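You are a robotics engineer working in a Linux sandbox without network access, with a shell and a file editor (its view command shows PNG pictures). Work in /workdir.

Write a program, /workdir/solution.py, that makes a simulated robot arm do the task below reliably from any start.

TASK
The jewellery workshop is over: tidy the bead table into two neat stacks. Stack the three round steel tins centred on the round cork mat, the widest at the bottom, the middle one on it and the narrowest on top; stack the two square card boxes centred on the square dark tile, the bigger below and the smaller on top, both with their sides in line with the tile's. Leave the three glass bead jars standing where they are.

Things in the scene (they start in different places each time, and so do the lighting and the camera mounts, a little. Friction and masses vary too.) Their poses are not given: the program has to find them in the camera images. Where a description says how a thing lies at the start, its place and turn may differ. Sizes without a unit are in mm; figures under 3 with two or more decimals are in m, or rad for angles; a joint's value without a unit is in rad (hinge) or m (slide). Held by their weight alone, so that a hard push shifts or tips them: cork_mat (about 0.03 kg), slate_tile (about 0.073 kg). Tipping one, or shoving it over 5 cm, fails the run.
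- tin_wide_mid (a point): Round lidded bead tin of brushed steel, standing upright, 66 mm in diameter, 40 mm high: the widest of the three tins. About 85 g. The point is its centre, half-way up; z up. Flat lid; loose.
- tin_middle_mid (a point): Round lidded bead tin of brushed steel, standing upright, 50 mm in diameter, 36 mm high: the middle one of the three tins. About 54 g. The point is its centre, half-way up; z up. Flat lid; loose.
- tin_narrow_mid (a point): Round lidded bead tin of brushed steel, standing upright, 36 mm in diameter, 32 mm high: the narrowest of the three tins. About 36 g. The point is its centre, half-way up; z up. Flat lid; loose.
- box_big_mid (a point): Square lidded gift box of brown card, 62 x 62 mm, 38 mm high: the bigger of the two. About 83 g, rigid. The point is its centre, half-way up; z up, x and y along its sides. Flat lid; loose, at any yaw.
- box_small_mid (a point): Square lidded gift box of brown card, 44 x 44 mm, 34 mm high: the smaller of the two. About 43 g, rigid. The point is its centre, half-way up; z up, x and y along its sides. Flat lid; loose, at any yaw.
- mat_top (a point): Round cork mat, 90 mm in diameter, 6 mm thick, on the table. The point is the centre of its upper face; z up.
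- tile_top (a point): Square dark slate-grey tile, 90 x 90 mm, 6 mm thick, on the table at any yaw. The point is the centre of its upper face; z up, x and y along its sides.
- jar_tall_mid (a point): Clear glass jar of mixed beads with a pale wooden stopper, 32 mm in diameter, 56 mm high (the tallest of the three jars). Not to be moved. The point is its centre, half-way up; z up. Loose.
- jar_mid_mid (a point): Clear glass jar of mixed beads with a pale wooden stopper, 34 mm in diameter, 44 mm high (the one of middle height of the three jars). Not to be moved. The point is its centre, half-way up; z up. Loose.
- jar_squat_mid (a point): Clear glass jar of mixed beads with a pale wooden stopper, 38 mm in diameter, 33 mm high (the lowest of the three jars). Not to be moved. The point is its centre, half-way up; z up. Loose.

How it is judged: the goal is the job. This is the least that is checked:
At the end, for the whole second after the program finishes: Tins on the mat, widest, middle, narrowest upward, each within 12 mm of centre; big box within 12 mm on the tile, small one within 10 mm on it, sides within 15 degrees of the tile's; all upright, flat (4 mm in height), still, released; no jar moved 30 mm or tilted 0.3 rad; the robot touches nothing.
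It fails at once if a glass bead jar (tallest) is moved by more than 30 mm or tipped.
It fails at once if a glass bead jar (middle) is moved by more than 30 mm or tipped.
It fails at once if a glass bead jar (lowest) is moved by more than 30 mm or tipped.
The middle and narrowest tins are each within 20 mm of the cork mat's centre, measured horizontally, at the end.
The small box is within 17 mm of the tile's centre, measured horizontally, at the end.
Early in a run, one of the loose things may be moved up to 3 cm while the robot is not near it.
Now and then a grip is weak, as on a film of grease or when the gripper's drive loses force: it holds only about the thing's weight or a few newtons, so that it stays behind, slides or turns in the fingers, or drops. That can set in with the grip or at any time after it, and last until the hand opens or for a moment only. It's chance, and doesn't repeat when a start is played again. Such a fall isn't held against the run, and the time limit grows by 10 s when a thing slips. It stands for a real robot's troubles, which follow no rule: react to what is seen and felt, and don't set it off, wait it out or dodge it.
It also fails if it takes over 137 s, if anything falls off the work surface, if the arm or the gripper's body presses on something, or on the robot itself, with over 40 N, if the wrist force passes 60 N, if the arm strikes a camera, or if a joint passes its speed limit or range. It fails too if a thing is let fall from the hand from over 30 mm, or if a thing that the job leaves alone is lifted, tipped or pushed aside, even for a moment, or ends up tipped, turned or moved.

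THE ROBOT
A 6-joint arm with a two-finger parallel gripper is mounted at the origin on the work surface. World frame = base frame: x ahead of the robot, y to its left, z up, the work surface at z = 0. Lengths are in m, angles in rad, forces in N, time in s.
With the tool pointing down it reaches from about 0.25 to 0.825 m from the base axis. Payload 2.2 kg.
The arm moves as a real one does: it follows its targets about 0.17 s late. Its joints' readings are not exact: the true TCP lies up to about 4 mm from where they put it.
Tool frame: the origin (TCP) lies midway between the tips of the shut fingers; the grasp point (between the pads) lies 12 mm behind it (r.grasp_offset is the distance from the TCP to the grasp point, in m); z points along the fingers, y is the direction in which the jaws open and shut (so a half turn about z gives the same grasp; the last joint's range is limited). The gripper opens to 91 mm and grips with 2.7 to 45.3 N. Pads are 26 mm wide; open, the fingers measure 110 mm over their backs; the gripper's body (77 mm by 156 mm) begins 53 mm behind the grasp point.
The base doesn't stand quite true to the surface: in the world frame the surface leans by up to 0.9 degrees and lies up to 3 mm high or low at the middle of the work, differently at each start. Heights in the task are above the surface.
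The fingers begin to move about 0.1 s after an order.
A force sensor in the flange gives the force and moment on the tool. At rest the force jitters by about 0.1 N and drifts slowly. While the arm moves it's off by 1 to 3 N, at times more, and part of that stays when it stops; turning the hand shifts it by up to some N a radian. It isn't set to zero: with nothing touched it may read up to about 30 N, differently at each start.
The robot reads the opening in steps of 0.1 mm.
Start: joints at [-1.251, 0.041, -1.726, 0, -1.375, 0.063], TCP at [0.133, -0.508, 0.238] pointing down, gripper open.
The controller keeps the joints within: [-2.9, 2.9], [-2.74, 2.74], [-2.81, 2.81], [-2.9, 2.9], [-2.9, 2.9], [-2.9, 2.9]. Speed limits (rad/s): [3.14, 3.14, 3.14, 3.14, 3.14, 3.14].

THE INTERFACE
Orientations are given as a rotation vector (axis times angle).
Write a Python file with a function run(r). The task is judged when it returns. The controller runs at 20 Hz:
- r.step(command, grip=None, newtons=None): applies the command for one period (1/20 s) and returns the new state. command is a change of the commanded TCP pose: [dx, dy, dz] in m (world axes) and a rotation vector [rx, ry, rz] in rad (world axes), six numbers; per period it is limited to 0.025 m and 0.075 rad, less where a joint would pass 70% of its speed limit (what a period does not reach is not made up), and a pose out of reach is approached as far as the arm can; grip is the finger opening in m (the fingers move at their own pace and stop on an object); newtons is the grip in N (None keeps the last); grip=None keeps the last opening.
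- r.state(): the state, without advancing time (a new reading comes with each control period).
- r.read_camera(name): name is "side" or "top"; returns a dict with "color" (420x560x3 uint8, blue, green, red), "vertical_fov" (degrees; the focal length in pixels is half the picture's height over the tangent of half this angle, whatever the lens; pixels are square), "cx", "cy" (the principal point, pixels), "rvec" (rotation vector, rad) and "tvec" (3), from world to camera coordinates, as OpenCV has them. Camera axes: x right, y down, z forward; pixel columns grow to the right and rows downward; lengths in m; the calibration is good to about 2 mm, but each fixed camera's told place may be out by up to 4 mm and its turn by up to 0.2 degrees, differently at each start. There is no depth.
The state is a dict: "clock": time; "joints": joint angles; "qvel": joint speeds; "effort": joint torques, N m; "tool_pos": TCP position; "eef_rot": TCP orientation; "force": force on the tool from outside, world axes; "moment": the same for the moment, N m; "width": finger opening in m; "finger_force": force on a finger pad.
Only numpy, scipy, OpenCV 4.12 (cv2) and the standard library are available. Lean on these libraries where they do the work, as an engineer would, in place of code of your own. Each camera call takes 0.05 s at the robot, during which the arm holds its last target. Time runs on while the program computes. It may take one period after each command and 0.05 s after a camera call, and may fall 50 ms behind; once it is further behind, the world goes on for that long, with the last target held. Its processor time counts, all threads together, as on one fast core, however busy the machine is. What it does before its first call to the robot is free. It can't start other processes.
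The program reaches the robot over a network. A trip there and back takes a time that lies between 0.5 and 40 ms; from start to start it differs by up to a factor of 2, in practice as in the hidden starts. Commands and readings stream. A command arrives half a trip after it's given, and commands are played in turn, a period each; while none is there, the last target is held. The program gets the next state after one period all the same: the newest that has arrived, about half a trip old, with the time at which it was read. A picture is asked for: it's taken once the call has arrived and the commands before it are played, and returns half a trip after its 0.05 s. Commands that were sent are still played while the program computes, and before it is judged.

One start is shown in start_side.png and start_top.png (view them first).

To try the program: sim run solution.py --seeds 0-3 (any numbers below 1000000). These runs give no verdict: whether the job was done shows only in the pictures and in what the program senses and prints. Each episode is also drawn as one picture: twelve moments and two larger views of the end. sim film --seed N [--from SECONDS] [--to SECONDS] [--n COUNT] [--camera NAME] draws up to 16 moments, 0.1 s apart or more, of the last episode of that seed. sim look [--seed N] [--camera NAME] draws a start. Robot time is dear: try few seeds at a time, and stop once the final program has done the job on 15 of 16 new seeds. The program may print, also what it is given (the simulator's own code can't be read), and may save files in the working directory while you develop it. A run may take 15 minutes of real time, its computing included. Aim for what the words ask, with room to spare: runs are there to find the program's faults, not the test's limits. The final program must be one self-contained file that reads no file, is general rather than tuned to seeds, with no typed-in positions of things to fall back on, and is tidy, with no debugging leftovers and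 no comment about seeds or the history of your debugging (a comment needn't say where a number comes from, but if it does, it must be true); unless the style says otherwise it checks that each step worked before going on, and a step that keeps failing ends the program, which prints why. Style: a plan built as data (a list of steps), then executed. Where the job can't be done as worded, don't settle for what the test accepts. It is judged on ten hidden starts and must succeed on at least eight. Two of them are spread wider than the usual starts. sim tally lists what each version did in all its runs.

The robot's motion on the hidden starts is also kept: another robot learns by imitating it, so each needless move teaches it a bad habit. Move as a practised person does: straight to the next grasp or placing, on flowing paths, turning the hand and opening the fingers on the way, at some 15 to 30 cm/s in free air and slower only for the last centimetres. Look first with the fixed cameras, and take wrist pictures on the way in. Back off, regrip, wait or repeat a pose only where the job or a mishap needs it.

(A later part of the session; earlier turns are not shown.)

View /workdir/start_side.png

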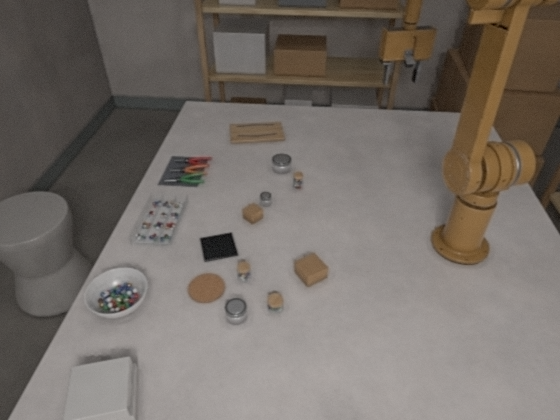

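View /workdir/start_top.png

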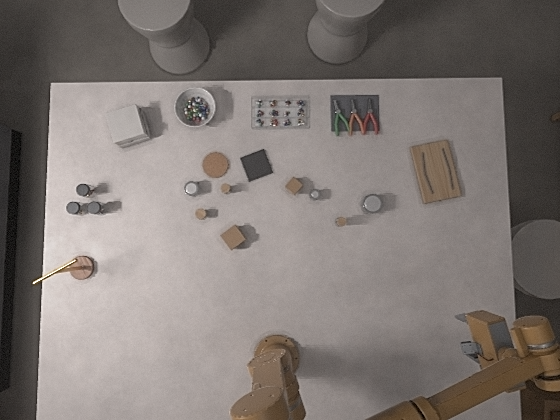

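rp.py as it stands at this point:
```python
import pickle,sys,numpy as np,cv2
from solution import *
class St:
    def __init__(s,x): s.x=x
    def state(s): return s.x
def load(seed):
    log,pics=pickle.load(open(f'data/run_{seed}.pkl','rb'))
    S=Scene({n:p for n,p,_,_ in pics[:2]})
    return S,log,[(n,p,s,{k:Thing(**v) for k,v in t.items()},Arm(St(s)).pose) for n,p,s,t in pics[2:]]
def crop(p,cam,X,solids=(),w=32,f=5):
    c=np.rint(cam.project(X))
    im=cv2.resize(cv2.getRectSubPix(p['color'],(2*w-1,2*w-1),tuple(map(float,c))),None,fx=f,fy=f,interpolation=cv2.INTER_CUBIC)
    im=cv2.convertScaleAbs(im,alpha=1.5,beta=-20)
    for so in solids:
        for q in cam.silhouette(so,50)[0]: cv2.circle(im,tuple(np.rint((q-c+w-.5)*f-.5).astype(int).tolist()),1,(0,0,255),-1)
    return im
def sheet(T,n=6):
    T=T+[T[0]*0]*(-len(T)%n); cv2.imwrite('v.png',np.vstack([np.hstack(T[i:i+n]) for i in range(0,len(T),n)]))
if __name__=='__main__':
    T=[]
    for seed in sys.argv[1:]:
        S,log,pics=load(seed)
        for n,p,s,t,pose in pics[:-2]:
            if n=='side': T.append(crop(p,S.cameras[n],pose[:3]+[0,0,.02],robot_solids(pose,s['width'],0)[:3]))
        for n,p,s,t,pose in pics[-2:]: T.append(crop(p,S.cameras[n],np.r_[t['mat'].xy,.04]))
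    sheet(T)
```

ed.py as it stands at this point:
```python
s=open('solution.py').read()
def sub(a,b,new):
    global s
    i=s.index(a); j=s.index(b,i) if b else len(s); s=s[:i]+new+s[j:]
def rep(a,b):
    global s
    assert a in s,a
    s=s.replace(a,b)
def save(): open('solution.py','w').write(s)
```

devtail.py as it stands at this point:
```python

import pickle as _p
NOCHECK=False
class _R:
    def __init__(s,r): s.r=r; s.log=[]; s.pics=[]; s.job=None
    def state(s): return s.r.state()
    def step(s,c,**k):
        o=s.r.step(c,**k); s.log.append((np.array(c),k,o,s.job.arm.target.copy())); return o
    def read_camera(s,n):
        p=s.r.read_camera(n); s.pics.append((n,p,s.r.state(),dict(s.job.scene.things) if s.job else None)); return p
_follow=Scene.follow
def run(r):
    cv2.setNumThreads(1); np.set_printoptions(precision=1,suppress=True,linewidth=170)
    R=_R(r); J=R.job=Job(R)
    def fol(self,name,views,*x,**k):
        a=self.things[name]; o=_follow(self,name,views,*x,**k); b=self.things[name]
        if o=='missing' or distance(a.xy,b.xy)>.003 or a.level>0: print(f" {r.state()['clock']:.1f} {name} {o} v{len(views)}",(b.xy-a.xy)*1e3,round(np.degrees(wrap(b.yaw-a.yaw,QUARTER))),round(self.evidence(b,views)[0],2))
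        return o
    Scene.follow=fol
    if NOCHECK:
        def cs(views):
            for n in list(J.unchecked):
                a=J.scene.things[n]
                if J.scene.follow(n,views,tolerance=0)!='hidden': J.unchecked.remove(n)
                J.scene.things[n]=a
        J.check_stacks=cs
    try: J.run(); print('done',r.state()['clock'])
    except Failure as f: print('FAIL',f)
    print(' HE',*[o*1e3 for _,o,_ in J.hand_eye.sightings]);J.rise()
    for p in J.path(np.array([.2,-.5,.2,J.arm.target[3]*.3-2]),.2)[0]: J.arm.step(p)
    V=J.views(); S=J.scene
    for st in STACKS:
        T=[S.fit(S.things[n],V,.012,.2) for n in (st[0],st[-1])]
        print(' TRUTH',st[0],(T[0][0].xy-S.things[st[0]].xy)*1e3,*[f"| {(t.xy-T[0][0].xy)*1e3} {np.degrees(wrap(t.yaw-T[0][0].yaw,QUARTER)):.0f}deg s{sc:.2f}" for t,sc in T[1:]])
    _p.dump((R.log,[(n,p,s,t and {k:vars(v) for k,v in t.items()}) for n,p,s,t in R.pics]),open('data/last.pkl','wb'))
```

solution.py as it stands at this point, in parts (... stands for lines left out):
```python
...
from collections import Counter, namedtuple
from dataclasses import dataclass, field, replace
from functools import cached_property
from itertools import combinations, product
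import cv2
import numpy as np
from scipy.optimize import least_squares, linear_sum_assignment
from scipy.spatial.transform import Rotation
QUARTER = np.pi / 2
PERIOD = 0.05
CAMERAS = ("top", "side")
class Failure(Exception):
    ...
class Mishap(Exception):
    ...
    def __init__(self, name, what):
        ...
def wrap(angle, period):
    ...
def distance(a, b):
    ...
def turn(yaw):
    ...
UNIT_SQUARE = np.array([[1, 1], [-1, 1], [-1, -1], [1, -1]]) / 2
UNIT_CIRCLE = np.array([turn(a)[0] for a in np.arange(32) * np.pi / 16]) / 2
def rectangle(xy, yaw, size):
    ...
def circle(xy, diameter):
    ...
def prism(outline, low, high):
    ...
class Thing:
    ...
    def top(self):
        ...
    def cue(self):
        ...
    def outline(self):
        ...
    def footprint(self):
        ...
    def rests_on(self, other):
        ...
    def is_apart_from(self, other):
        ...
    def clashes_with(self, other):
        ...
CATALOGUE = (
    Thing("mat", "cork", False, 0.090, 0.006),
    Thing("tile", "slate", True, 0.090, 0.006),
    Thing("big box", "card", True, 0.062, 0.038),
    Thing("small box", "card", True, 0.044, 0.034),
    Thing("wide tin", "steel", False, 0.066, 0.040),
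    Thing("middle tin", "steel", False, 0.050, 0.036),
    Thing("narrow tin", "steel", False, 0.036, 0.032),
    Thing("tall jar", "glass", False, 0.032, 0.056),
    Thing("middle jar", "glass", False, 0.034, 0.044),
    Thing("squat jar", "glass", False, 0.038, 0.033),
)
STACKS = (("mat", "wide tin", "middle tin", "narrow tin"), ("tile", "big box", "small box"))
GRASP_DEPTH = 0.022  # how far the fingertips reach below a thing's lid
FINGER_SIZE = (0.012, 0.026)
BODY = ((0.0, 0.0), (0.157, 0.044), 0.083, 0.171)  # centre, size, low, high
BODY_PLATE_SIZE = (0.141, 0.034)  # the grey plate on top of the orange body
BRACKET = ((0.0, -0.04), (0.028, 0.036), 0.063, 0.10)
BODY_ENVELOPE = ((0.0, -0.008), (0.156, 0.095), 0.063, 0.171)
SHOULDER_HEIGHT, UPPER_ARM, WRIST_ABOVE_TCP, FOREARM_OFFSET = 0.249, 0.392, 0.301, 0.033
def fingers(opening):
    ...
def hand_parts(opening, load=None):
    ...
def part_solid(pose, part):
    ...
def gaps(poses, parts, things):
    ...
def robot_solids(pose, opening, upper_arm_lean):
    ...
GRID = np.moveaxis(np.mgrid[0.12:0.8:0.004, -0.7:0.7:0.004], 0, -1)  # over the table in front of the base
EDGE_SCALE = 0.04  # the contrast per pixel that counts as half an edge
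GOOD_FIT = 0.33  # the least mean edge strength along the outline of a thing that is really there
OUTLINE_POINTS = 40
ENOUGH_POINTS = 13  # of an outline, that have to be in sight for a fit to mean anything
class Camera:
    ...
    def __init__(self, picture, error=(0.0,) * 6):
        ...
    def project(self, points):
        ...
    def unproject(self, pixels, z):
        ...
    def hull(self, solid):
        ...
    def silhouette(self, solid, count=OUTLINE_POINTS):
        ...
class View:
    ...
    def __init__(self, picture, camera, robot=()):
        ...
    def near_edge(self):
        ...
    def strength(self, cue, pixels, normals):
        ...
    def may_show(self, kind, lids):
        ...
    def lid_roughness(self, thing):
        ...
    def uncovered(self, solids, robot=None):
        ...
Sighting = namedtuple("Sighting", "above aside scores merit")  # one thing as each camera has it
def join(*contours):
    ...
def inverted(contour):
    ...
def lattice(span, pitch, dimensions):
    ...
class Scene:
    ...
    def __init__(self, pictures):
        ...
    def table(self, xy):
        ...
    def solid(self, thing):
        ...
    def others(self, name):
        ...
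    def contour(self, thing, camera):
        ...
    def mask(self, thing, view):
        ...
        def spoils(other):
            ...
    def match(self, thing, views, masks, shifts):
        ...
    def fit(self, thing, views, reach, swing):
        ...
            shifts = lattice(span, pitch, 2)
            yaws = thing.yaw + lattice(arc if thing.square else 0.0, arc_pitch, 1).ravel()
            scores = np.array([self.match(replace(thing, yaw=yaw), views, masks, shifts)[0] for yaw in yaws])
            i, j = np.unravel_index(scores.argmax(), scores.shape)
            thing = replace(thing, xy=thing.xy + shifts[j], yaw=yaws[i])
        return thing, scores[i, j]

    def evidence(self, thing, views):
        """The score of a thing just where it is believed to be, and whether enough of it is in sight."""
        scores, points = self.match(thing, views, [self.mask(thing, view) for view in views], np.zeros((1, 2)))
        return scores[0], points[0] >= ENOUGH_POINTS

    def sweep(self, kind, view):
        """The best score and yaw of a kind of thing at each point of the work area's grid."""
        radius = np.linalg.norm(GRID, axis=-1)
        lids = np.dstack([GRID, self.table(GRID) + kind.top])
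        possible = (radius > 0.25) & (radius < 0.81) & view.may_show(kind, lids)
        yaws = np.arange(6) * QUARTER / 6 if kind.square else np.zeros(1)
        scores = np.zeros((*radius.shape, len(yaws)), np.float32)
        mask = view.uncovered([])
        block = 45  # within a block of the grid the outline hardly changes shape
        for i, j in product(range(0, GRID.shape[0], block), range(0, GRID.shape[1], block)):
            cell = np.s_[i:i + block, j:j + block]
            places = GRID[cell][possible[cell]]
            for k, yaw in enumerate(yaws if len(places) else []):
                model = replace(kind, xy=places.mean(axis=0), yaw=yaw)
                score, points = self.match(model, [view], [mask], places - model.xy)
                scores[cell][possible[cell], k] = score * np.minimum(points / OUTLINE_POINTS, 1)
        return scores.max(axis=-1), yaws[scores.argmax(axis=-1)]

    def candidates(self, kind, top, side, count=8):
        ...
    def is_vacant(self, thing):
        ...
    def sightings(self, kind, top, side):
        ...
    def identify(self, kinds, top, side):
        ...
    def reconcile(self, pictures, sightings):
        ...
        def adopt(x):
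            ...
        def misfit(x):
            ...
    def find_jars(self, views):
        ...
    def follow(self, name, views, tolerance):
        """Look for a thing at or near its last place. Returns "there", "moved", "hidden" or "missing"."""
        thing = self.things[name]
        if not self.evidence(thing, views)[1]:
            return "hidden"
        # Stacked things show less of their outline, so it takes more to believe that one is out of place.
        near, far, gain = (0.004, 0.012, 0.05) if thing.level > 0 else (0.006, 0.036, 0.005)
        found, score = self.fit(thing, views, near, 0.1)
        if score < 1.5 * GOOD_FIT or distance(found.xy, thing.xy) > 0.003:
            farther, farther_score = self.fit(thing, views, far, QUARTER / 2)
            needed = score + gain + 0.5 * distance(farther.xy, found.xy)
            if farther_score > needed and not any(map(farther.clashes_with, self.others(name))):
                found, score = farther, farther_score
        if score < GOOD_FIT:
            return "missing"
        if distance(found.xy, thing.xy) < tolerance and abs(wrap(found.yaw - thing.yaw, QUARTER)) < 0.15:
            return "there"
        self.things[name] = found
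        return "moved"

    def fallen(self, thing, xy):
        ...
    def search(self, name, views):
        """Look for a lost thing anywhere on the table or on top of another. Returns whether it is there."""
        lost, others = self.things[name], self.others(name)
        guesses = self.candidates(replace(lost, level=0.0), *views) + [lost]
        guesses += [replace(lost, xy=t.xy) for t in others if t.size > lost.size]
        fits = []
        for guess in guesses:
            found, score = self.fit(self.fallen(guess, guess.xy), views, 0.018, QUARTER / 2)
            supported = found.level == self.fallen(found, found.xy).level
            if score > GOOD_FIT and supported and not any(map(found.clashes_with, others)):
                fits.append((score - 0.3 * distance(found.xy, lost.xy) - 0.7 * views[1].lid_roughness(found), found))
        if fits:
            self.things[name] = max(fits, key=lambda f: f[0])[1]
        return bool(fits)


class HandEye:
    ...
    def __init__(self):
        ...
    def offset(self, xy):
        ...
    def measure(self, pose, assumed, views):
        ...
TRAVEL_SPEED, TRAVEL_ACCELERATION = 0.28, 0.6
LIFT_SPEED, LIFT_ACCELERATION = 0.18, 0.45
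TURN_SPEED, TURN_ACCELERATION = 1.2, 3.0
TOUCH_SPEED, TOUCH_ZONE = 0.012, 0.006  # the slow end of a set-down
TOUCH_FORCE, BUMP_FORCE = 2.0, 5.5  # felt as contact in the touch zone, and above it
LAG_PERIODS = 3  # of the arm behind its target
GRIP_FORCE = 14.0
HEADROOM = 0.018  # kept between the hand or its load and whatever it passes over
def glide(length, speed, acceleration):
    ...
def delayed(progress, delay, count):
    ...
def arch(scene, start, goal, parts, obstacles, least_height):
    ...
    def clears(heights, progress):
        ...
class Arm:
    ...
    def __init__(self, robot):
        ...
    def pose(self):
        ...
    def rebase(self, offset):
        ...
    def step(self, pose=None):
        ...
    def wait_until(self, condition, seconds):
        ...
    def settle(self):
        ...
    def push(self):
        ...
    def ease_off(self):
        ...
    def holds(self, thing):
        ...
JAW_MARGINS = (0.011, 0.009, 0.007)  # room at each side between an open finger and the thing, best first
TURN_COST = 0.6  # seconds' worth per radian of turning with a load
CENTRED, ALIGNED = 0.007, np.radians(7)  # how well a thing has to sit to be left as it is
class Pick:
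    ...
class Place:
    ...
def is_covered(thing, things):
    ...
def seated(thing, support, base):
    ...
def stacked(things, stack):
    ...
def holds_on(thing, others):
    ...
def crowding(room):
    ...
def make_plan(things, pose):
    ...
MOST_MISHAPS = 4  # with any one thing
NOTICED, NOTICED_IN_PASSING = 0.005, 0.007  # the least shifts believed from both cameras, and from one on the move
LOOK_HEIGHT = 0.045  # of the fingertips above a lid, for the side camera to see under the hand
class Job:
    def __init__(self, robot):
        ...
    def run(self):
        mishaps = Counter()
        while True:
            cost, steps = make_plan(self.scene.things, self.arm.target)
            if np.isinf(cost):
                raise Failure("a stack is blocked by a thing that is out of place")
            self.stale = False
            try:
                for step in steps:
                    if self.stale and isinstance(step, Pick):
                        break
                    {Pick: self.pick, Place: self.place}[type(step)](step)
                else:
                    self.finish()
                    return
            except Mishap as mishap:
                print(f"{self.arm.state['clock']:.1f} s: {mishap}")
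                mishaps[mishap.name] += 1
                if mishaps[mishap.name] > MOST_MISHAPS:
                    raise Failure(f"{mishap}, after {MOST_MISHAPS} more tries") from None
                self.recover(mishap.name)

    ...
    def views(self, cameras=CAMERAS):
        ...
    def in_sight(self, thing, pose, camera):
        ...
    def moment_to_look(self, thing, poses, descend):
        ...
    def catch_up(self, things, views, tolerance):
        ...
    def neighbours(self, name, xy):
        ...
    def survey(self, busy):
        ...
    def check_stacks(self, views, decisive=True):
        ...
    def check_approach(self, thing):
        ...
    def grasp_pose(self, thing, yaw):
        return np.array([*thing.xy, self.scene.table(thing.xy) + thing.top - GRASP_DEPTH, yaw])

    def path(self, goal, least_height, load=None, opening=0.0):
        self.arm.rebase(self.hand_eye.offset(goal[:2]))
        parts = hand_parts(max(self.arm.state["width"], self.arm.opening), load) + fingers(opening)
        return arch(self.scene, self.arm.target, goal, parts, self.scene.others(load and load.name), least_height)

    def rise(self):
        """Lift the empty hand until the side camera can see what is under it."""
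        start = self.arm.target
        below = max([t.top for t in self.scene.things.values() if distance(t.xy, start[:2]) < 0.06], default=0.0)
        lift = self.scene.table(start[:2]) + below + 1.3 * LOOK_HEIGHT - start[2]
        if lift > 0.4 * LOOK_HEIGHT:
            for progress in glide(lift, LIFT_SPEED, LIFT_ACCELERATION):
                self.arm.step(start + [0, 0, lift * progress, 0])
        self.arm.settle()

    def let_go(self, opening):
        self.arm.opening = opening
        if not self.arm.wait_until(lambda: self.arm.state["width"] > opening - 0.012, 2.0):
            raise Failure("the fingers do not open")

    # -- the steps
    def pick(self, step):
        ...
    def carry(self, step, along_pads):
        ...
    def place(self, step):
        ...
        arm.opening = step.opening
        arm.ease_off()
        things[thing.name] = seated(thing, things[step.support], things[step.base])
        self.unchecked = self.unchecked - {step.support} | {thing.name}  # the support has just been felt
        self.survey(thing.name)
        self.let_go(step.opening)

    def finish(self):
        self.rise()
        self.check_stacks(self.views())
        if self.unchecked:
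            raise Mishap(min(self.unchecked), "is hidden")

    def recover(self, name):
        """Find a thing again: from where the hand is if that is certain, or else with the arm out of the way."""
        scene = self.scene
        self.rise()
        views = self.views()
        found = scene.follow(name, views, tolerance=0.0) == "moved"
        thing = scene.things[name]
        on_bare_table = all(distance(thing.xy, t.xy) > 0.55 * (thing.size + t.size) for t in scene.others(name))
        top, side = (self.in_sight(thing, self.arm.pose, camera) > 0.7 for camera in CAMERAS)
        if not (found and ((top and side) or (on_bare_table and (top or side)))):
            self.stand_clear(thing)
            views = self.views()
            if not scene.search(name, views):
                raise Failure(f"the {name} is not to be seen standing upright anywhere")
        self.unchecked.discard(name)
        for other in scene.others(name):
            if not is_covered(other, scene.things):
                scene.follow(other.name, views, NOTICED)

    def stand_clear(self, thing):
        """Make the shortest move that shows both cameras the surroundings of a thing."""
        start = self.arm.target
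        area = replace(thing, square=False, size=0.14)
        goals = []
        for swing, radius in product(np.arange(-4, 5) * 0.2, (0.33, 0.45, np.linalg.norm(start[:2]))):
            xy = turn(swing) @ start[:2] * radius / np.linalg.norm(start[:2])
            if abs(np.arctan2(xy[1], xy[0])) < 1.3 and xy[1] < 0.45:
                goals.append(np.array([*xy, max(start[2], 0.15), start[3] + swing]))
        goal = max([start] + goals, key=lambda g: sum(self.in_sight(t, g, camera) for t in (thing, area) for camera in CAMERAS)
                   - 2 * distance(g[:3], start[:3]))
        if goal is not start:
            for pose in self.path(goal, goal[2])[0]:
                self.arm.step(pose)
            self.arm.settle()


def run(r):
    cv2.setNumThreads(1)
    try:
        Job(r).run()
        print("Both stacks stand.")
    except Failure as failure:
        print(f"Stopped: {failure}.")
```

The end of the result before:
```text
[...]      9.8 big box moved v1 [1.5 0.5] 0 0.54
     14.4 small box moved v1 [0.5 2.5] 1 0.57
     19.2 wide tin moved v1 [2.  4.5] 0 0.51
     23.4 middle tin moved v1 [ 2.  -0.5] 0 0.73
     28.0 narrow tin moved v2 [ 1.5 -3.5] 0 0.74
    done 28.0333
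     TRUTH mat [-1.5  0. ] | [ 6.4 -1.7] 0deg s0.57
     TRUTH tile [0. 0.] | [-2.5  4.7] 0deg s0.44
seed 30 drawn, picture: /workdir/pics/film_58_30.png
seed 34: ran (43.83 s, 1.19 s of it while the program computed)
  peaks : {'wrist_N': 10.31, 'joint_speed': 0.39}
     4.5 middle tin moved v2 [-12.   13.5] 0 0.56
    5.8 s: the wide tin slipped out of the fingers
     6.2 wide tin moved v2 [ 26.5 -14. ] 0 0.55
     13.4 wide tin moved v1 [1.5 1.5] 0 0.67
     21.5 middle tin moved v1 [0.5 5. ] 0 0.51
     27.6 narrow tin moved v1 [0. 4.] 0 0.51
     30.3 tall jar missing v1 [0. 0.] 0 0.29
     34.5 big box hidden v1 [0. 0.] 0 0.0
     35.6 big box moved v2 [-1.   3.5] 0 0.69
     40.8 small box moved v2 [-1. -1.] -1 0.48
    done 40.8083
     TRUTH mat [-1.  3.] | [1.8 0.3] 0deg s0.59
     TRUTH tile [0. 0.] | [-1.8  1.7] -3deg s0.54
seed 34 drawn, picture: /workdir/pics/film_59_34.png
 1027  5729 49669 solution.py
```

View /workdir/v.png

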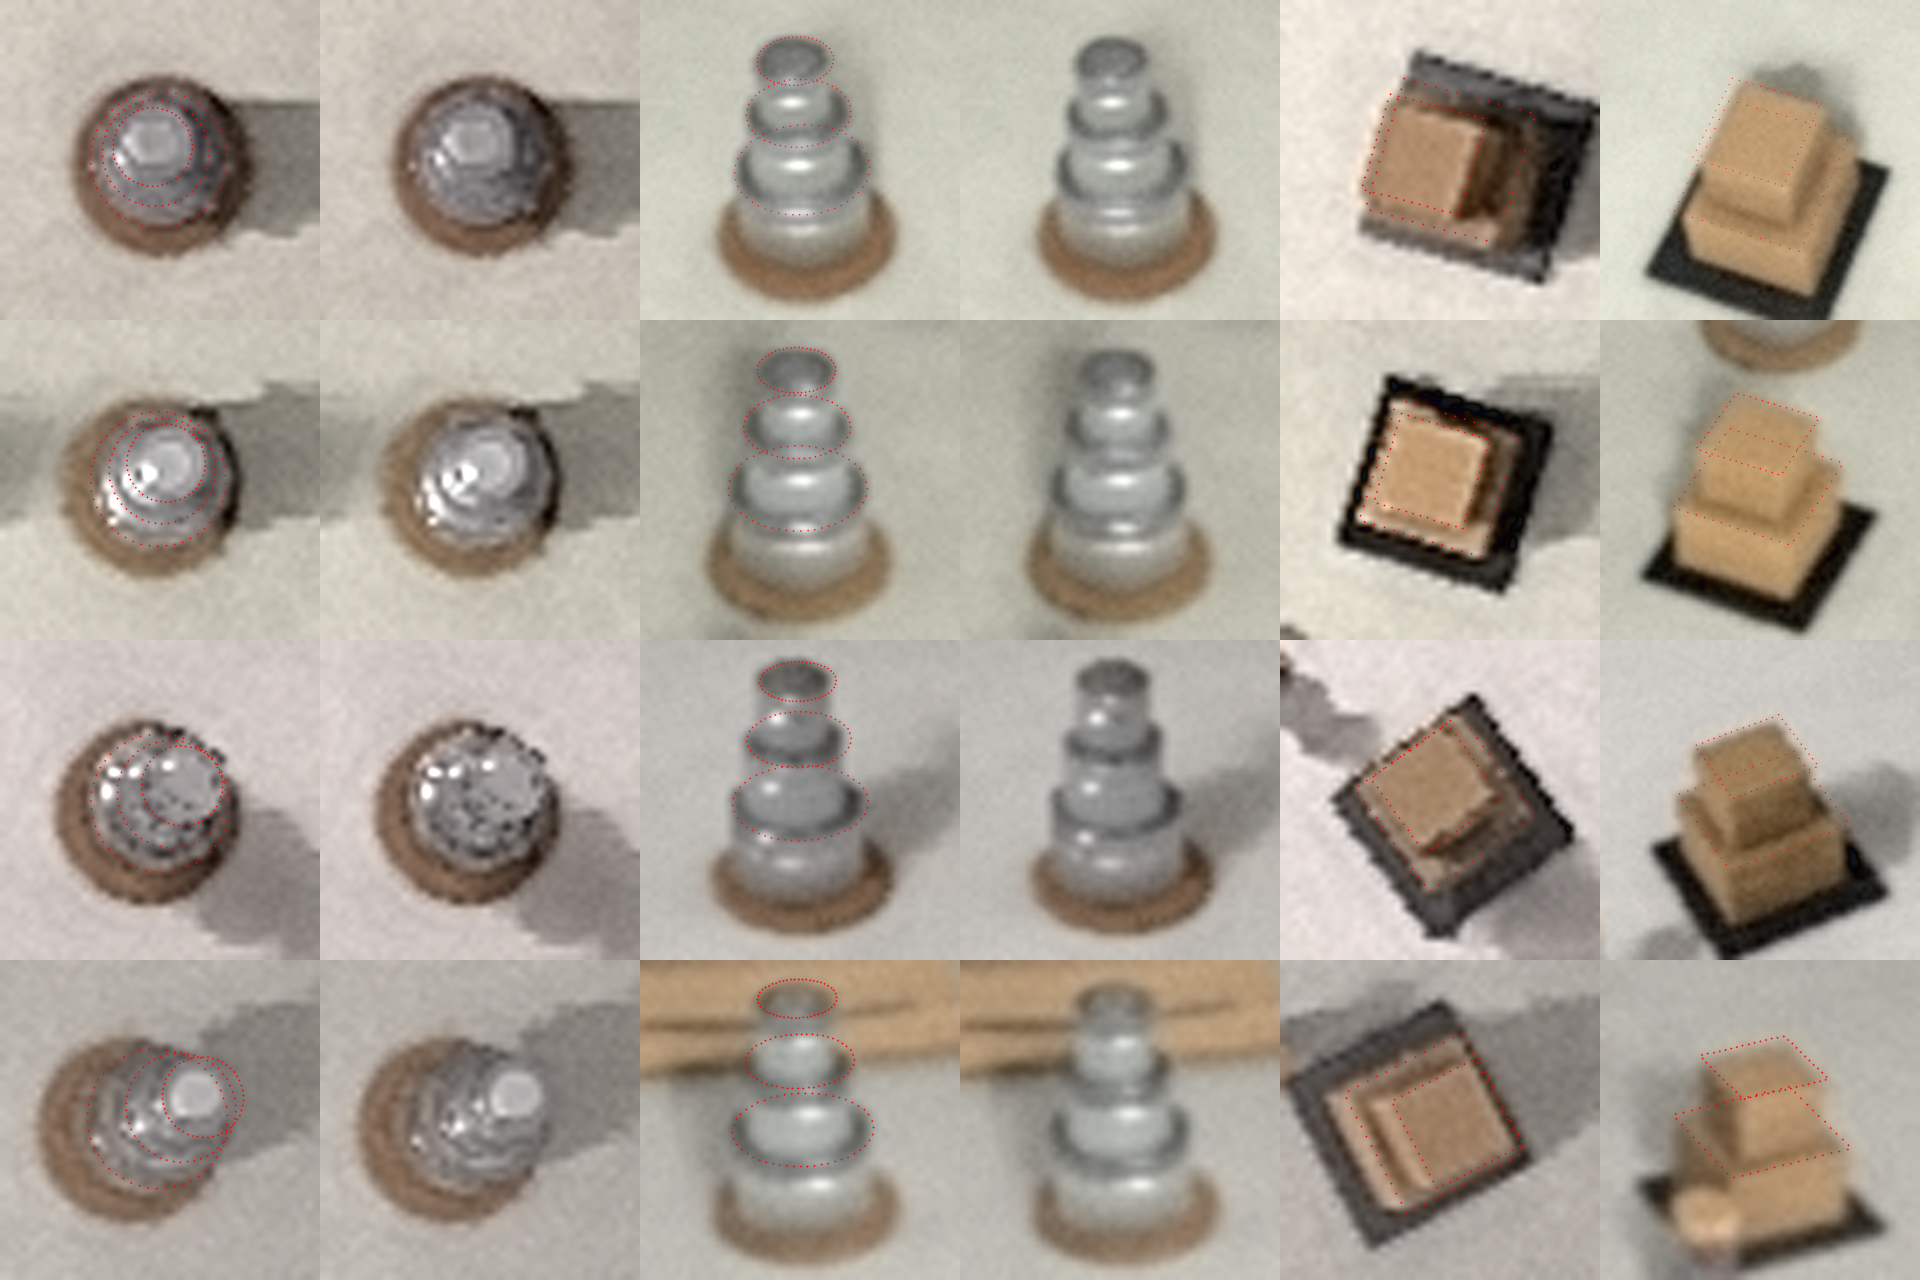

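```bash
cd /workdir; cat > t7.py <<'E'
from rp import *
S,log,pics=load(20)
for i,(n,p,s,t,pose) in enumerate(pics):
    if n=='top' and 31<s['clock']<32:
        V=[View(p_,S.cameras[n_],robot_solids(po,s_['width'],s_['joints'][1])) for n_,p_,s_,_,po in pics[i:i+2]]; S.things=t; lost=t['small box']; print(pose,lost.xy)
        for g in S.candidates(replace(lost,level=0.),*V)+[lost]:
            f,sc=S.fit(S.fallen(g,g.xy),V,.018,.8); print(f.xy.round(3),f.level,round(sc,2),S.match(f,V,[S.mask(f,v) for v in V],np.zeros((1,2)))[1])
q=np.array([l[2]['qvel'] for l in log]);i=np.unravel_index(abs(q).argmax(),q.shape);print(log[i[0]][2]['clock'],i)
E
python3 t7.py; python3 - <<'E'
from ed import *
rep('''believed to be, and whether enough of it is in sight."""''','''believed to be, and how many of its points are in sight."""''')
rep("return scores[0], points[0] >= ENOUGH_POINTS","return scores[0], int(points[0])")
rep("if not self.evidence(thing, views)[1]:","if self.points_in_sight(thing, views) < ENOUGH_POINTS:")
sub("    def evidence(","    def sweep(",'''    def points_in_sight(self, thing, views):
        return int(self.match(thing, views, [self.mask(thing, view) for view in views], np.zeros((1, 2)))[1][0])

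''')
sub("            supported = found.level","        if fits:",'''            score *= min(self.points_in_sight(found, views) / (1.5 * OUTLINE_POINTS), 1)
            supported = found.level == self.fallen(found, found.xy).level
            if score > GOOD_FIT and supported and not any(map(found.clashes_with, others)):
                doubt = 0.3 * distance(found.xy, lost.xy) + 0.7 * views[1].lid_roughness(found)
                fits.append((score - doubt, found))
''')
sub("    def rise(self","    def let_go",'''    def raised(self):
        """The pose straight above, from which the empty hand lets the side camera see what is under it."""
        pose = self.arm.target.copy()
        below = max([t.top for t in self.scene.things.values() if distance(t.xy, pose[:2]) < 0.06], default=0.0)
        lid = self.scene.table(pose[:2]) + below
        if pose[2] < lid + 0.9 * LOOK_HEIGHT:
            pose[2] = lid + 1.3 * LOOK_HEIGHT
        return pose

    def rise(self):
        start, goal = self.arm.target, self.raised()
        for progress in glide(goal[2] - start[2], LIFT_SPEED, LIFT_ACCELERATION):
            self.arm.step(start + (goal - start) * progress)
        self.arm.settle()

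    def stand_clear(self, thing):
        """Make a short move that shows both cameras a thing and its surroundings."""
        start = self.raised()
        reach = np.linalg.norm(start[:2])
        goals = [start]
        for swing, radius in product(np.arange(-4, 5) * 0.2, (0.35, 0.47, reach)):
            xy = turn(swing) @ start[:2] * radius / reach
            if abs(np.arctan2(xy[1], xy[0])) < 1.3 and abs(xy[1]) < 0.5:
                goals.append(np.array([*xy, max(start[2], 0.15), start[3] + swing]))
        sights = list(product((thing, replace(thing, square=False, size=0.14)), CAMERAS))
        goal = max(goals, key=lambda pose: sum(self.in_sight(t, pose, camera) for t, camera in sights)
                   - 3 * distance(pose[:3], start[:3]))
        for pose in self.path(goal, goal[2])[0]:
            self.arm.step(pose)
        self.arm.settle()

''')
sub("    def finish(self","def run(r)",'''    def finish(self):
        """Withdraw the hand, straight up if that shows enough, and check what has not been checked."""
        for view in self.last_survey:
            view.robot = robot_solids(self.raised(), self.arm.opening, self.arm.state["joints"][1])
        hidden = [thing for thing in self.scene.things.values() if thing.name in self.unchecked
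                  and self.scene.points_in_sight(thing, self.last_survey) < ENOUGH_POINTS + 2]
        if hidden:
            self.stand_clear(hidden[0])
        else:
            self.rise()
        self.check_stacks(self.views())
        if self.unchecked:
            raise Mishap(min(self.unchecked), "is hidden")

    def recover(self, name):
        """Find a thing again: from where the hand is if that is certain, or else with the arm out of the way."""
        scene = self.scene
        expected = scene.things[name]
        self.rise()
        views = self.views()
        found = scene.follow(name, views, 0.0) == "moved"
        thing = scene.things[name]
        on_bare_table = all(distance(thing.xy, t.xy) > 0.55 * (thing.size + t.size) for t in scene.others(name))
        clear = [self.in_sight(thing, self.arm.pose, camera) > 0.7 for camera in CAMERAS]
        if not (found and (any(clear) if on_bare_table else all(clear))):
            scene.things[name] = expected
            self.stand_clear(expected)
            views = self.views()
            where_put = name in self.unchecked and scene.follow(name, views, 0.0) == "moved"
            if not where_put and not scene.search(name, views):
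                raise Failure(f"the {name} is not to be seen standing upright anywhere")
        self.unchecked.discard(name)
        for other in scene.others(name):
            if not is_covered(other, scene.things):
                scene.follow(other.name, views, NOTICED)

    def report(self):
        things = self.scene.things
        for base, *names in STACKS:
            offsets = (f"{name} {1000 * distance(things[name].xy, things[base].xy):.0f} mm" for name in names)
            print(f"Stacked on the {base}, off its centre by: {', '.join(offsets)}.")


''')
rep("                    self.finish()\n","                    self.finish()\n                    self.report()\n")
rep('        print("Both stacks stand.")\n','')
save()
E
sed -i 's/,round(self.evidence(b,views)\[0\],2)/,self.points_in_sight(b,views)/' devtail.py
cat > t8.py <<'E'
from rp import *
rng=np.random.default_rng(0);N=0
for seed in (0,1,2,3,4,5,9,11,15,17,20,28,30,34):
    S,log,pics=load(seed)
    for i,(n,p,s,t,pose) in list(enumerate(pics)):
        if n!='top' or s['clock']<10 or (seed==20 and 32<s['clock']<36) or (rng.random()<.6 and i<len(pics)-2 and seed!=20): continue
        V=[View(p_,S.cameras[n_],robot_solids(po,s_['width'],s_['joints'][1])) for n_,p_,s_,_,po in pics[i:i+2]]
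        for k in CATALOGUE[2:7]:
            S.things=dict(t); a=t[k.name]
            if a.level==0 or is_covered(a,t) or S.points_in_sight(a,V[:1])<35 or S.points_in_sight(a,V[1:])<8: continue
            ok=S.search(k.name,V); b=S.things[k.name]; N+=1
            if not ok or distance(a.xy,b.xy)>.006: print(seed,s['clock'],k.name,ok,((b.xy-a.xy)*1e3).round(),b.level)
print(N)
E
python3 t8.py; sed -n '/^# -* motion/,$p' solution.py
```

```text
[ 0.34922953  0.28411722  0.15169549 -1.83261861] [0.52060633 0.42453688]
[0.194 0.545] 0.0 0.6 [15]
[0.519 0.427] 0.044 0.42 [91]
[0.2   0.552] 0.0 0.67 [15]
[0.302 0.67 ] 0.0 0.31 [80]
[0.638 0.113] 0.033 0.1 [110]
[0.172 0.44 ] 0.0 0.16 [60]
[ 0.552 -0.6  ] 0.0 0.21 [120]
[ 0.539 -0.527] 0.0 0.23 [120]
[0.519 0.427] 0.044 0.42 [91]
37.05 (np.int64(662), np.int64(0))
11 31.8333 small box True [  3. -32.] 0.044
11 32.2 small box True [ 2. -7.] 0.044
104
# ---------------------------------------------------------------- motion

TRAVEL_SPEED, TRAVEL_ACCELERATION = 0.28, 0.6
LIFT_SPEED, LIFT_ACCELERATION = 0.18, 0.45
TURN_SPEED, TURN_ACCELERATION = 1.2, 3.0
TOUCH_SPEED, TOUCH_ZONE = 0.012, 0.006  # the slow end of a set-down
TOUCH_FORCE, BUMP_FORCE = 2.0, 5.5  # felt as contact in the touch zone, and above it
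LAG_PERIODS = 3  # of the arm behind its target
GRIP_FORCE = 14.0
HEADROOM = 0.018  # kept between the hand or its load and whatever it passes over


def glide(length, speed, acceleration):
    """Progress from 0 to 1, period by period, of a move that speeds up and slows down smoothly."""
    ramp = min(speed / acceleration, np.sqrt(abs(length) / acceleration))
    steady = max(abs(length) / speed, ramp)
    speeds = np.convolve(np.ones(int(steady / PERIOD) + 1), np.hanning(int(ramp / PERIOD) + 3)[1:-1] ** 0.5)
    return np.cumsum(speeds) / speeds.sum()


def delayed(progress, delay, count):
    return np.concatenate([np.zeros(delay), progress, np.ones(count)])[:count]


def arch(scene, start, goal, parts, obstacles, least_height):
    """Poses of one flowing move up, across and down, overlapped as far as the obstacles allow.

    Also returns the index at which the way down begins.
    """
    change = (goal - start) * [1, 1, 0, 1]
    length = np.linalg.norm(change[:2])
    across = max(glide(length, TRAVEL_SPEED, TRAVEL_ACCELERATION), glide(change[3], TURN_SPEED, TURN_ACCELERATION),
                 key=len)

    # The lowest safe height along the way; the berth narrows towards the ends, where the hand has to get close.
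    sweep = length + 0.04 * abs(change[3])
    stations = np.linspace(0, 1, int(sweep / 0.008) + 3)
    berth = np.minimum(0.004 + sweep * np.minimum(stations, 1 - stations), 0.035)
    way = start + stations[:, None] * change
    near = gaps(way, parts, obstacles) < berth[:, None]
    tops = np.array([scene.table(t.xy) + t.top for t in obstacles])
    lows = np.array([part[2] for part in parts])
    ground = np.where(near, tops, scene.table(way[:, :2])[:, None])
    floor = HEADROOM + (ground - lows[:, None, None]).max(axis=(0, 2))
    cruise = max(floor.max() + 0.012, least_height, goal[2])
    up, down = (glide(cruise - z, LIFT_SPEED, LIFT_ACCELERATION) for z in (start[2], goal[2]))
    if start[2] > cruise:
        up = max(up, across, key=len)
    count = len(up) + len(across) + len(down)

    def clears(heights, progress):
        under_way = sweep * np.minimum(progress, 1 - progress) > 0.001
        return np.all((heights >= np.interp(progress, stations, floor))[under_way])

    rising = start[2] + (cruise - start[2]) * delayed(up, 0, count)
    leave = next(k for k in range(len(up) + 1) if clears(rising, delayed(across, k, count)))
    progress = delayed(across, leave, count)
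    arrive = leave + len(across)
    earliest = max(np.argmax(rising > cruise - 0.002), max(arrive, len(up)) - len(down) // 2)
    for descend in range(earliest, max(arrive, len(up)) + 1):
        heights = rising - (cruise - goal[2]) * delayed(down, descend, count)
        if clears(heights, progress):
            break
    poses = start + progress[:, None] * change
    poses[:, 2] = heights
    return poses[:descend + len(down)], descend


class Arm:
    """The robot, with the pose it was last sent to and what it has felt lately."""

    def __init__(self, robot):
        self.robot = robot
        self.state = robot.state()
        self.offset = np.zeros(3)  # from the arm's readings to the cameras' frame, in which all poses are given
        self.target = self.pose
        self.opening = self.state["width"]
        self.forces = [self.state["force"][2]]

    @property
    def pose(self):
        jaws = Rotation.from_rotvec(self.state["eef_rot"]).as_matrix()[:, 1]
        neutral = self.state["joints"][0] - QUARTER
        yaw = neutral + wrap(np.arctan2(jaws[1], jaws[0]) - neutral, 2 * np.pi)
        return np.append(self.state["tool_pos"] + self.offset, yaw)

    def rebase(self, offset):
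        """Adopt a new horizontal offset; heights are left to the sense of touch."""
        change = offset[:2] - self.offset[:2]
        self.offset = self.offset + [*change, 0]
        self.target = self.target + [*change, 0, 0]

    def step(self, pose=None):
        change = np.zeros(4) if pose is None else pose - self.target
        self.target = self.target + change
        self.state = self.robot.step([*change[:3], 0.0, 0.0, change[3]], grip=self.opening, newtons=GRIP_FORCE)
        self.forces = self.forces[-11:] + [self.state["force"][2]]

    def wait_until(self, condition, seconds):
        for _ in range(round(seconds / PERIOD)):
            if condition():
                break
            self.step()
        return condition()

    def settle(self):
        self.step()
        self.wait_until(lambda: distance(self.pose[:3], self.target[:3]) < 0.0025, 0.25)

    def push(self):
        """The fresh upward force on the hand, above the sensor's wandering zero."""
        return self.forces[-1] - np.median(self.forces)

    def ease_off(self):
        """Bring the target, which runs ahead of the arm, back up to where the arm is."""
        pose = self.target.copy()
        pose[2] += np.clip(self.pose[2] - pose[2], 0, 0.02)
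        self.step(pose)

    def holds(self, thing):
        return abs(self.state["width"] - thing.size) < 0.004


# ---------------------------------------------------------------- the plan

JAW_MARGINS = (0.011, 0.009, 0.007)  # room at each side between an open finger and the thing, best first
TURN_COST = 0.6  # seconds' worth per radian of turning with a load
CENTRED, ALIGNED = 0.007, np.radians(7)  # how well a thing has to sit to be left as it is


@dataclass
class Pick:
    name: str
    yaw: float
    opening: float


@dataclass
class Place:
    name: str
    yaw: float
    opening: float
    support: str
    base: str


def is_covered(thing, things):
    return any(other.rests_on(thing) for other in things.values())


def seated(thing, support, base):
    """The thing as it should stand on its stack."""
    return replace(thing, xy=(support.xy + 2 * base.xy) / 3, yaw=base.yaw, level=support.top)


def stacked(things, stack):
    """How many things of a stack, the base included, are as they should be."""
    for count in range(1, len(stack)):
        thing, support = things[stack[count]], things[stack[count - 1]]
        goal = seated(thing, support, things[stack[0]])
        slack = 1.6 if is_covered(thing, things) else 1.0  # partly hidden, so less sure
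        askew = thing.square and abs(wrap(thing.yaw - goal.yaw, QUARTER)) > slack * ALIGNED
        if askew or not thing.rests_on(support) or distance(thing.xy, goal.xy) > slack * CENTRED:
            return count
    return len(stack)


def holds_on(thing, others):
    """The ways for the hand to straddle a thing: yaws, openings and the room left to the others."""
    neutral = np.arctan2(thing.xy[1], thing.xy[0]) - QUARTER
    turns = wrap(thing.yaw - neutral + np.arange(4) * QUARTER, 2 * np.pi) if thing.square else np.arange(-14, 15) / 6
    yaws = neutral + turns[np.abs(turns) < 2.45]
    poses = np.array([[*thing.xy, 0.0, yaw] for yaw in yaws])
    near = sorted(others, key=lambda t: distance(t.xy, thing.xy))[:7]
    tops = np.array([t.top for t in near]) - (thing.top - GRASP_DEPTH)
    openings = thing.size + 2 * np.array(JAW_MARGINS)
    rooms = []
    for opening in openings:
        parts = hand_parts(opening)
        level_with = np.array([tops > low - (0.008 if low else 0.003) for _, _, low, _ in parts])
        rooms.append(np.where(level_with[:, None], gaps(poses, parts, near), 1.0).min(axis=(0, 2)))
    best = np.minimum(rooms, np.array(JAW_MARGINS)[:, None]).argmax(axis=0)
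    return yaws, openings[best], np.choose(best, rooms)


def crowding(room):
    """The cost, in seconds' worth, of working with so little room."""
    return 12 * np.maximum(1 - room / 0.03, 0) ** 3


def make_plan(things, pose):
    """The quickest roomy way to finish both stacks from the hand's pose: (cost, list of steps)."""
    plans = []
    for stack in STACKS:
        count = stacked(things, stack)
        if count == len(stack):
            continue
        thing = things[stack[count]]
        goal = seated(thing, things[stack[count - 1]], things[stack[0]])
        others = [t for t in things.values() if t is not thing]
        if any(t.rests_on(thing) or t.clashes_with(goal) for t in others):
            plans.append((np.inf, []))
            continue
        pick_yaws, pick_openings, pick_rooms = holds_on(thing, others)
        place_yaws, place_openings, place_rooms = holds_on(goal, others)
        pick_costs = crowding(pick_rooms) + TURN_COST / 2 * np.abs(pick_yaws - pose[3]) + 0.4 * np.sin(pick_yaws) ** 2
        costs = pick_costs[:, None] + crowding(place_rooms) + TURN_COST * np.abs(place_yaws - pick_yaws[:, None])
        i, j = np.unravel_index(costs.argmin(), costs.shape)
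        steps = [Pick(thing.name, pick_yaws[i], pick_openings[i]),
                 Place(thing.name, place_yaws[j], place_openings[j], stack[count - 1], stack[0])]
        rest_cost, rest = make_plan({**things, thing.name: goal}, np.array([*goal.xy, 0.0, place_yaws[j]]))
        plans.append((distance(pose[:2], thing.xy) / TRAVEL_SPEED + costs[i, j] + rest_cost, steps + rest))
    return min(plans, key=lambda plan: plan[0], default=(0.0, []))


# ---------------------------------------------------------------- carrying it out

MOST_MISHAPS = 4  # with any one thing
NOTICED, NOTICED_IN_PASSING = 0.005, 0.007  # the least shifts believed from both cameras, and from one on the move
LOOK_HEIGHT = 0.045  # of the fingertips above a lid, for the side camera to see under the hand


class Job:
    def __init__(self, robot):
        self.robot = robot
        self.scene = Scene({name: robot.read_camera(name) for name in CAMERAS})
        self.arm = Arm(robot)
        self.hand_eye = HandEye()
        self.unchecked = set()  # things let go of and not seen since
        self.stale = False  # whether a thing has moved since the plan was made

    def run(self):
        mishaps = Counter()
        while True:
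            cost, steps = make_plan(self.scene.things, self.arm.target)
            if np.isinf(cost):
                raise Failure("a stack is blocked by a thing that is out of place")
            self.stale = False
            try:
                for step in steps:
                    if self.stale and isinstance(step, Pick):
                        break
                    {Pick: self.pick, Place: self.place}[type(step)](step)
                else:
                    self.finish()
                    self.report()
                    return
            except Mishap as mishap:
                print(f"{self.arm.state['clock']:.1f} s: {mishap}")
                mishaps[mishap.name] += 1
                if mishaps[mishap.name] > MOST_MISHAPS:
                    raise Failure(f"{mishap}, after {MOST_MISHAPS} more tries") from None
                self.recover(mishap.name)

    # -- looking

    def views(self, cameras=CAMERAS):
        arm, shots = self.arm, []
        for name in cameras:
            before = arm.pose
            picture = self.robot.read_camera(name)
            arm.state = self.robot.state()
            robot = robot_solids((before + arm.pose) / 2, arm.state["width"], arm.state["joints"][1])
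            shots.append((picture, self.scene.cameras[name], robot))
        return [View(*shot) for shot in shots]

    def in_sight(self, thing, pose, camera):
        """The share of a thing's outline that a camera would see past the robot at a pose."""
        camera = self.scene.cameras[camera]
        hulls = [camera.hull(s) for s in robot_solids(pose, self.arm.opening, self.arm.state["joints"][1])]
        return np.mean([all(cv2.pointPolygonTest(hull, pixel.tolist(), True) < -3 for hull in hulls)
                        for pixel in camera.silhouette(self.scene.solid(thing), 12)[0]])

    def moment_to_look(self, thing, poses, descend):
        """The index of the last pose before the way down at which the hand leaves a thing in sight."""
        return max(range(descend, max(descend - 10, -1), -3),
                   key=lambda k: min(self.in_sight(thing, poses[max(k - LAG_PERIODS, 0)], "side"), 0.6))

    def catch_up(self, things, views, tolerance):
        """Follow those of the things that stand alone on the table; returns the names of any that have moved."""
        moved = [t.name for t in things if t.level == 0 and not is_covered(t, self.scene.things)
                 and self.scene.follow(t.name, views, tolerance) == "moved"]
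        self.stale |= bool(moved)
        return moved

    def neighbours(self, name, xy):
        return [t for t in self.scene.others(name) if distance(t.xy, xy) < 0.13]

    def survey(self, busy):
        """While the fingers move, sight the hand and catch up with the things that stand alone on the table."""
        views = self.views()
        self.hand_eye.measure(self.arm.pose, self.arm.offset, views)
        self.arm.rebase(self.hand_eye.offset(self.arm.pose[:2]))
        self.catch_up(self.scene.others(busy), views, NOTICED)
        return views

    def check_stacks(self, views, decisive=True):
        """See that whatever has been let go of sits as it should. A glance in passing can only confirm that."""
        scene = self.scene
        for stack in STACKS:
            for name in self.unchecked.intersection(stack):
                expected = scene.things[name]
                sight = scene.follow(name, views, tolerance=0.0)
                if sight == "hidden":
                    continue
                if sight != "missing" and stacked(scene.things, stack) > stack.index(name):
                    self.unchecked.remove(name)
                elif decisive:
                    raise Mishap(name, "does not seem to sit neatly")
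                else:
                    scene.things[name] = expected

    def check_approach(self, thing):
        """A last look on the way in to a grasp."""
        views = self.views(["side"])
        self.check_stacks(views, decisive=False)
        sight = self.scene.follow(thing.name, views, NOTICED_IN_PASSING)
        if sight != "there":
            raise Mishap(thing.name, f"is {sight}")
        moved = self.catch_up(self.neighbours(thing.name, thing.xy), views, NOTICED_IN_PASSING)
        if moved:
            raise Mishap(moved[0], "is moved")

    # -- moving

    def grasp_pose(self, thing, yaw):
        return np.array([*thing.xy, self.scene.table(thing.xy) + thing.top - GRASP_DEPTH, yaw])

    def path(self, goal, least_height, load=None, opening=0.0):
        self.arm.rebase(self.hand_eye.offset(goal[:2]))
        parts = hand_parts(max(self.arm.state["width"], self.arm.opening), load) + fingers(opening)
        return arch(self.scene, self.arm.target, goal, parts, self.scene.others(load and load.name), least_height)

    def raised(self):
        """The pose straight above, from which the empty hand lets the side camera see what is under it."""
        pose = self.arm.target.copy()
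        below = max([t.top for t in self.scene.things.values() if distance(t.xy, pose[:2]) < 0.06], default=0.0)
        lid = self.scene.table(pose[:2]) + below
        if pose[2] < lid + 0.9 * LOOK_HEIGHT:
            pose[2] = lid + 1.3 * LOOK_HEIGHT
        return pose

    def rise(self):
        start, goal = self.arm.target, self.raised()
        for progress in glide(goal[2] - start[2], LIFT_SPEED, LIFT_ACCELERATION):
            self.arm.step(start + (goal - start) * progress)
        self.arm.settle()

    def stand_clear(self, thing):
        """Make a short move that shows both cameras a thing and its surroundings."""
        start = self.raised()
        reach = np.linalg.norm(start[:2])
        goals = [start]
        for swing, radius in product(np.arange(-4, 5) * 0.2, (0.35, 0.47, reach)):
            xy = turn(swing) @ start[:2] * radius / reach
            if abs(np.arctan2(xy[1], xy[0])) < 1.3 and abs(xy[1]) < 0.5:
                goals.append(np.array([*xy, max(start[2], 0.15), start[3] + swing]))
        sights = list(product((thing, replace(thing, square=False, size=0.14)), CAMERAS))
        goal = max(goals, key=lambda pose: sum(self.in_sight(t, pose, camera) for t, camera in sights)
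                   - 3 * distance(pose[:3], start[:3]))
        for pose in self.path(goal, goal[2])[0]:
            self.arm.step(pose)
        self.arm.settle()

    def let_go(self, opening):
        self.arm.opening = opening
        if not self.arm.wait_until(lambda: self.arm.state["width"] > opening - 0.012, 2.0):
            raise Failure("the fingers do not open")

    # -- the steps

    def pick(self, step):
        arm, thing = self.arm, self.scene.things[step.name]
        goal = self.grasp_pose(thing, step.yaw)
        poses, descend = self.path(goal, goal[2] + GRASP_DEPTH + LOOK_HEIGHT, opening=step.opening)
        clear_height = min(arm.target[2] + GRASP_DEPTH, poses[:, 2].max() - 0.001)
        look = self.moment_to_look(thing, poses, descend)
        for k, pose in enumerate(poses):
            if pose[2] >= clear_height:
                arm.opening = step.opening
            if k == look:
                self.check_approach(thing)
            arm.step(pose)
            if k > descend and arm.push() > BUMP_FORCE:
                arm.ease_off()
                raise Mishap(thing.name, "or its neighbour is in the fingers' way")

        arm.opening = thing.size - 0.015
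        arm.settle()
        views = self.survey(thing.name)
        try:
            self.check_stacks(views)
            if not arm.wait_until(lambda: arm.holds(thing) and arm.state["finger_force"] > 0.3, 0.8):
                raise Mishap(thing.name, "is not between the fingers")
        except Mishap:
            self.let_go(step.opening)
            raise

    def carry(self, step, along_pads):
        """Bring the held thing down on its stack. Returns False, from above it, if things there have moved."""
        arm, things = self.arm, self.scene.things
        thing, support = things[step.name], things[step.support]
        seat = seated(thing, support, things[step.base])
        if self.stale:
            yaws, openings, rooms = holds_on(seat, self.scene.others(thing.name))
            best = np.argmin(crowding(rooms) + TURN_COST * np.abs(yaws - arm.target[3]))
            step.yaw, step.opening = yaws[best], openings[best]
        goal = self.grasp_pose(seat, step.yaw)
        goal[:2] -= turn(step.yaw)[:, 1] * along_pads
        poses, descend = self.path(goal + [0, 0, TOUCH_ZONE, 0], max(goal[2], self.grasp_pose(thing, 0)[2]) + 0.03, thing)
        creep = np.arange(0, 3 * TOUCH_ZONE, TOUCH_SPEED * PERIOD)
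        poses = np.vstack([poses, np.tile(poses[-1], (len(creep) - 5, 1))])
        poses[-len(creep):, 2] -= creep
        look = self.moment_to_look(support, poses, descend) if support.level == 0 else None
        for k, pose in enumerate(poses):
            if k == look and self.catch_up(self.neighbours(thing.name, seat.xy), self.views(["side"]), NOTICED_IN_PASSING):
                return False
            arm.step(pose)
            if not arm.holds(thing):
                things[thing.name] = self.scene.fallen(thing, arm.pose[:2])
                arm.opening = step.opening
                raise Mishap(thing.name, "slipped out of the fingers")
            if k > descend and arm.push() > (TOUCH_FORCE if arm.pose[2] < goal[2] + TOUCH_ZONE else BUMP_FORCE):
                return True
        # In a weak grip the thing slides up the pads instead of pushing back; the cameras will tell.
        print(f"{arm.state['clock']:.1f} s: the {thing.name} was not felt to land")
        return True

    def place(self, step):
        arm, things = self.arm, self.scene.things
        thing = things[step.name]
        along_pads = turn(arm.pose[3])[:, 1] @ (thing.xy - arm.pose[:2])  # the jaws centre it only across them
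        if not any(self.carry(step, along_pads) for _ in range(MOST_MISHAPS)):
            raise Failure(f"the things round the {step.base} keep moving")
        arm.opening = step.opening
        arm.ease_off()
        things[thing.name] = seated(thing, things[step.support], things[step.base])
        self.unchecked = self.unchecked - {step.support} | {thing.name}  # the support has just been felt
        self.survey(thing.name)
        self.let_go(step.opening)

    def finish(self):
        """Withdraw the hand, straight up if that shows enough, and check what has not been checked."""
        for view in self.last_survey:
            view.robot = robot_solids(self.raised(), self.arm.opening, self.arm.state["joints"][1])
        hidden = [thing for thing in self.scene.things.values() if thing.name in self.unchecked
                  and self.scene.points_in_sight(thing, self.last_survey) < ENOUGH_POINTS + 2]
        if hidden:
            self.stand_clear(hidden[0])
        else:
            self.rise()
        self.check_stacks(self.views())
        if self.unchecked:
            raise Mishap(min(self.unchecked), "is hidden")

    def recover(self, name):
        """Find a thing again: from where the hand is if that is certain, or else with the arm out of the way."""
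        scene = self.scene
        expected = scene.things[name]
        self.rise()
        views = self.views()
        found = scene.follow(name, views, 0.0) == "moved"
        thing = scene.things[name]
        on_bare_table = all(distance(thing.xy, t.xy) > 0.55 * (thing.size + t.size) for t in scene.others(name))
        clear = [self.in_sight(thing, self.arm.pose, camera) > 0.7 for camera in CAMERAS]
        if not (found and (any(clear) if on_bare_table else all(clear))):
            scene.things[name] = expected
            self.stand_clear(expected)
            views = self.views()
            where_put = name in self.unchecked and scene.follow(name, views, 0.0) == "moved"
            if not where_put and not scene.search(name, views):
                raise Failure(f"the {name} is not to be seen standing upright anywhere")
        self.unchecked.discard(name)
        for other in scene.others(name):
            if not is_covered(other, scene.things):
                scene.follow(other.name, views, NOTICED)

    def report(self):
        things = self.scene.things
        for base, *names in STACKS:
            offsets = (f"{name} {1000 * distance(things[name].xy, things[base].xy):.0f} mm" for name in names)
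            print(f"Stacked on the {base}, off its centre by: {', '.join(offsets)}.")


def run(r):
    cv2.setNumThreads(1)
    try:
        Job(r).run()
    except Failure as failure:
        print(f"Stopped: {failure}.")
```

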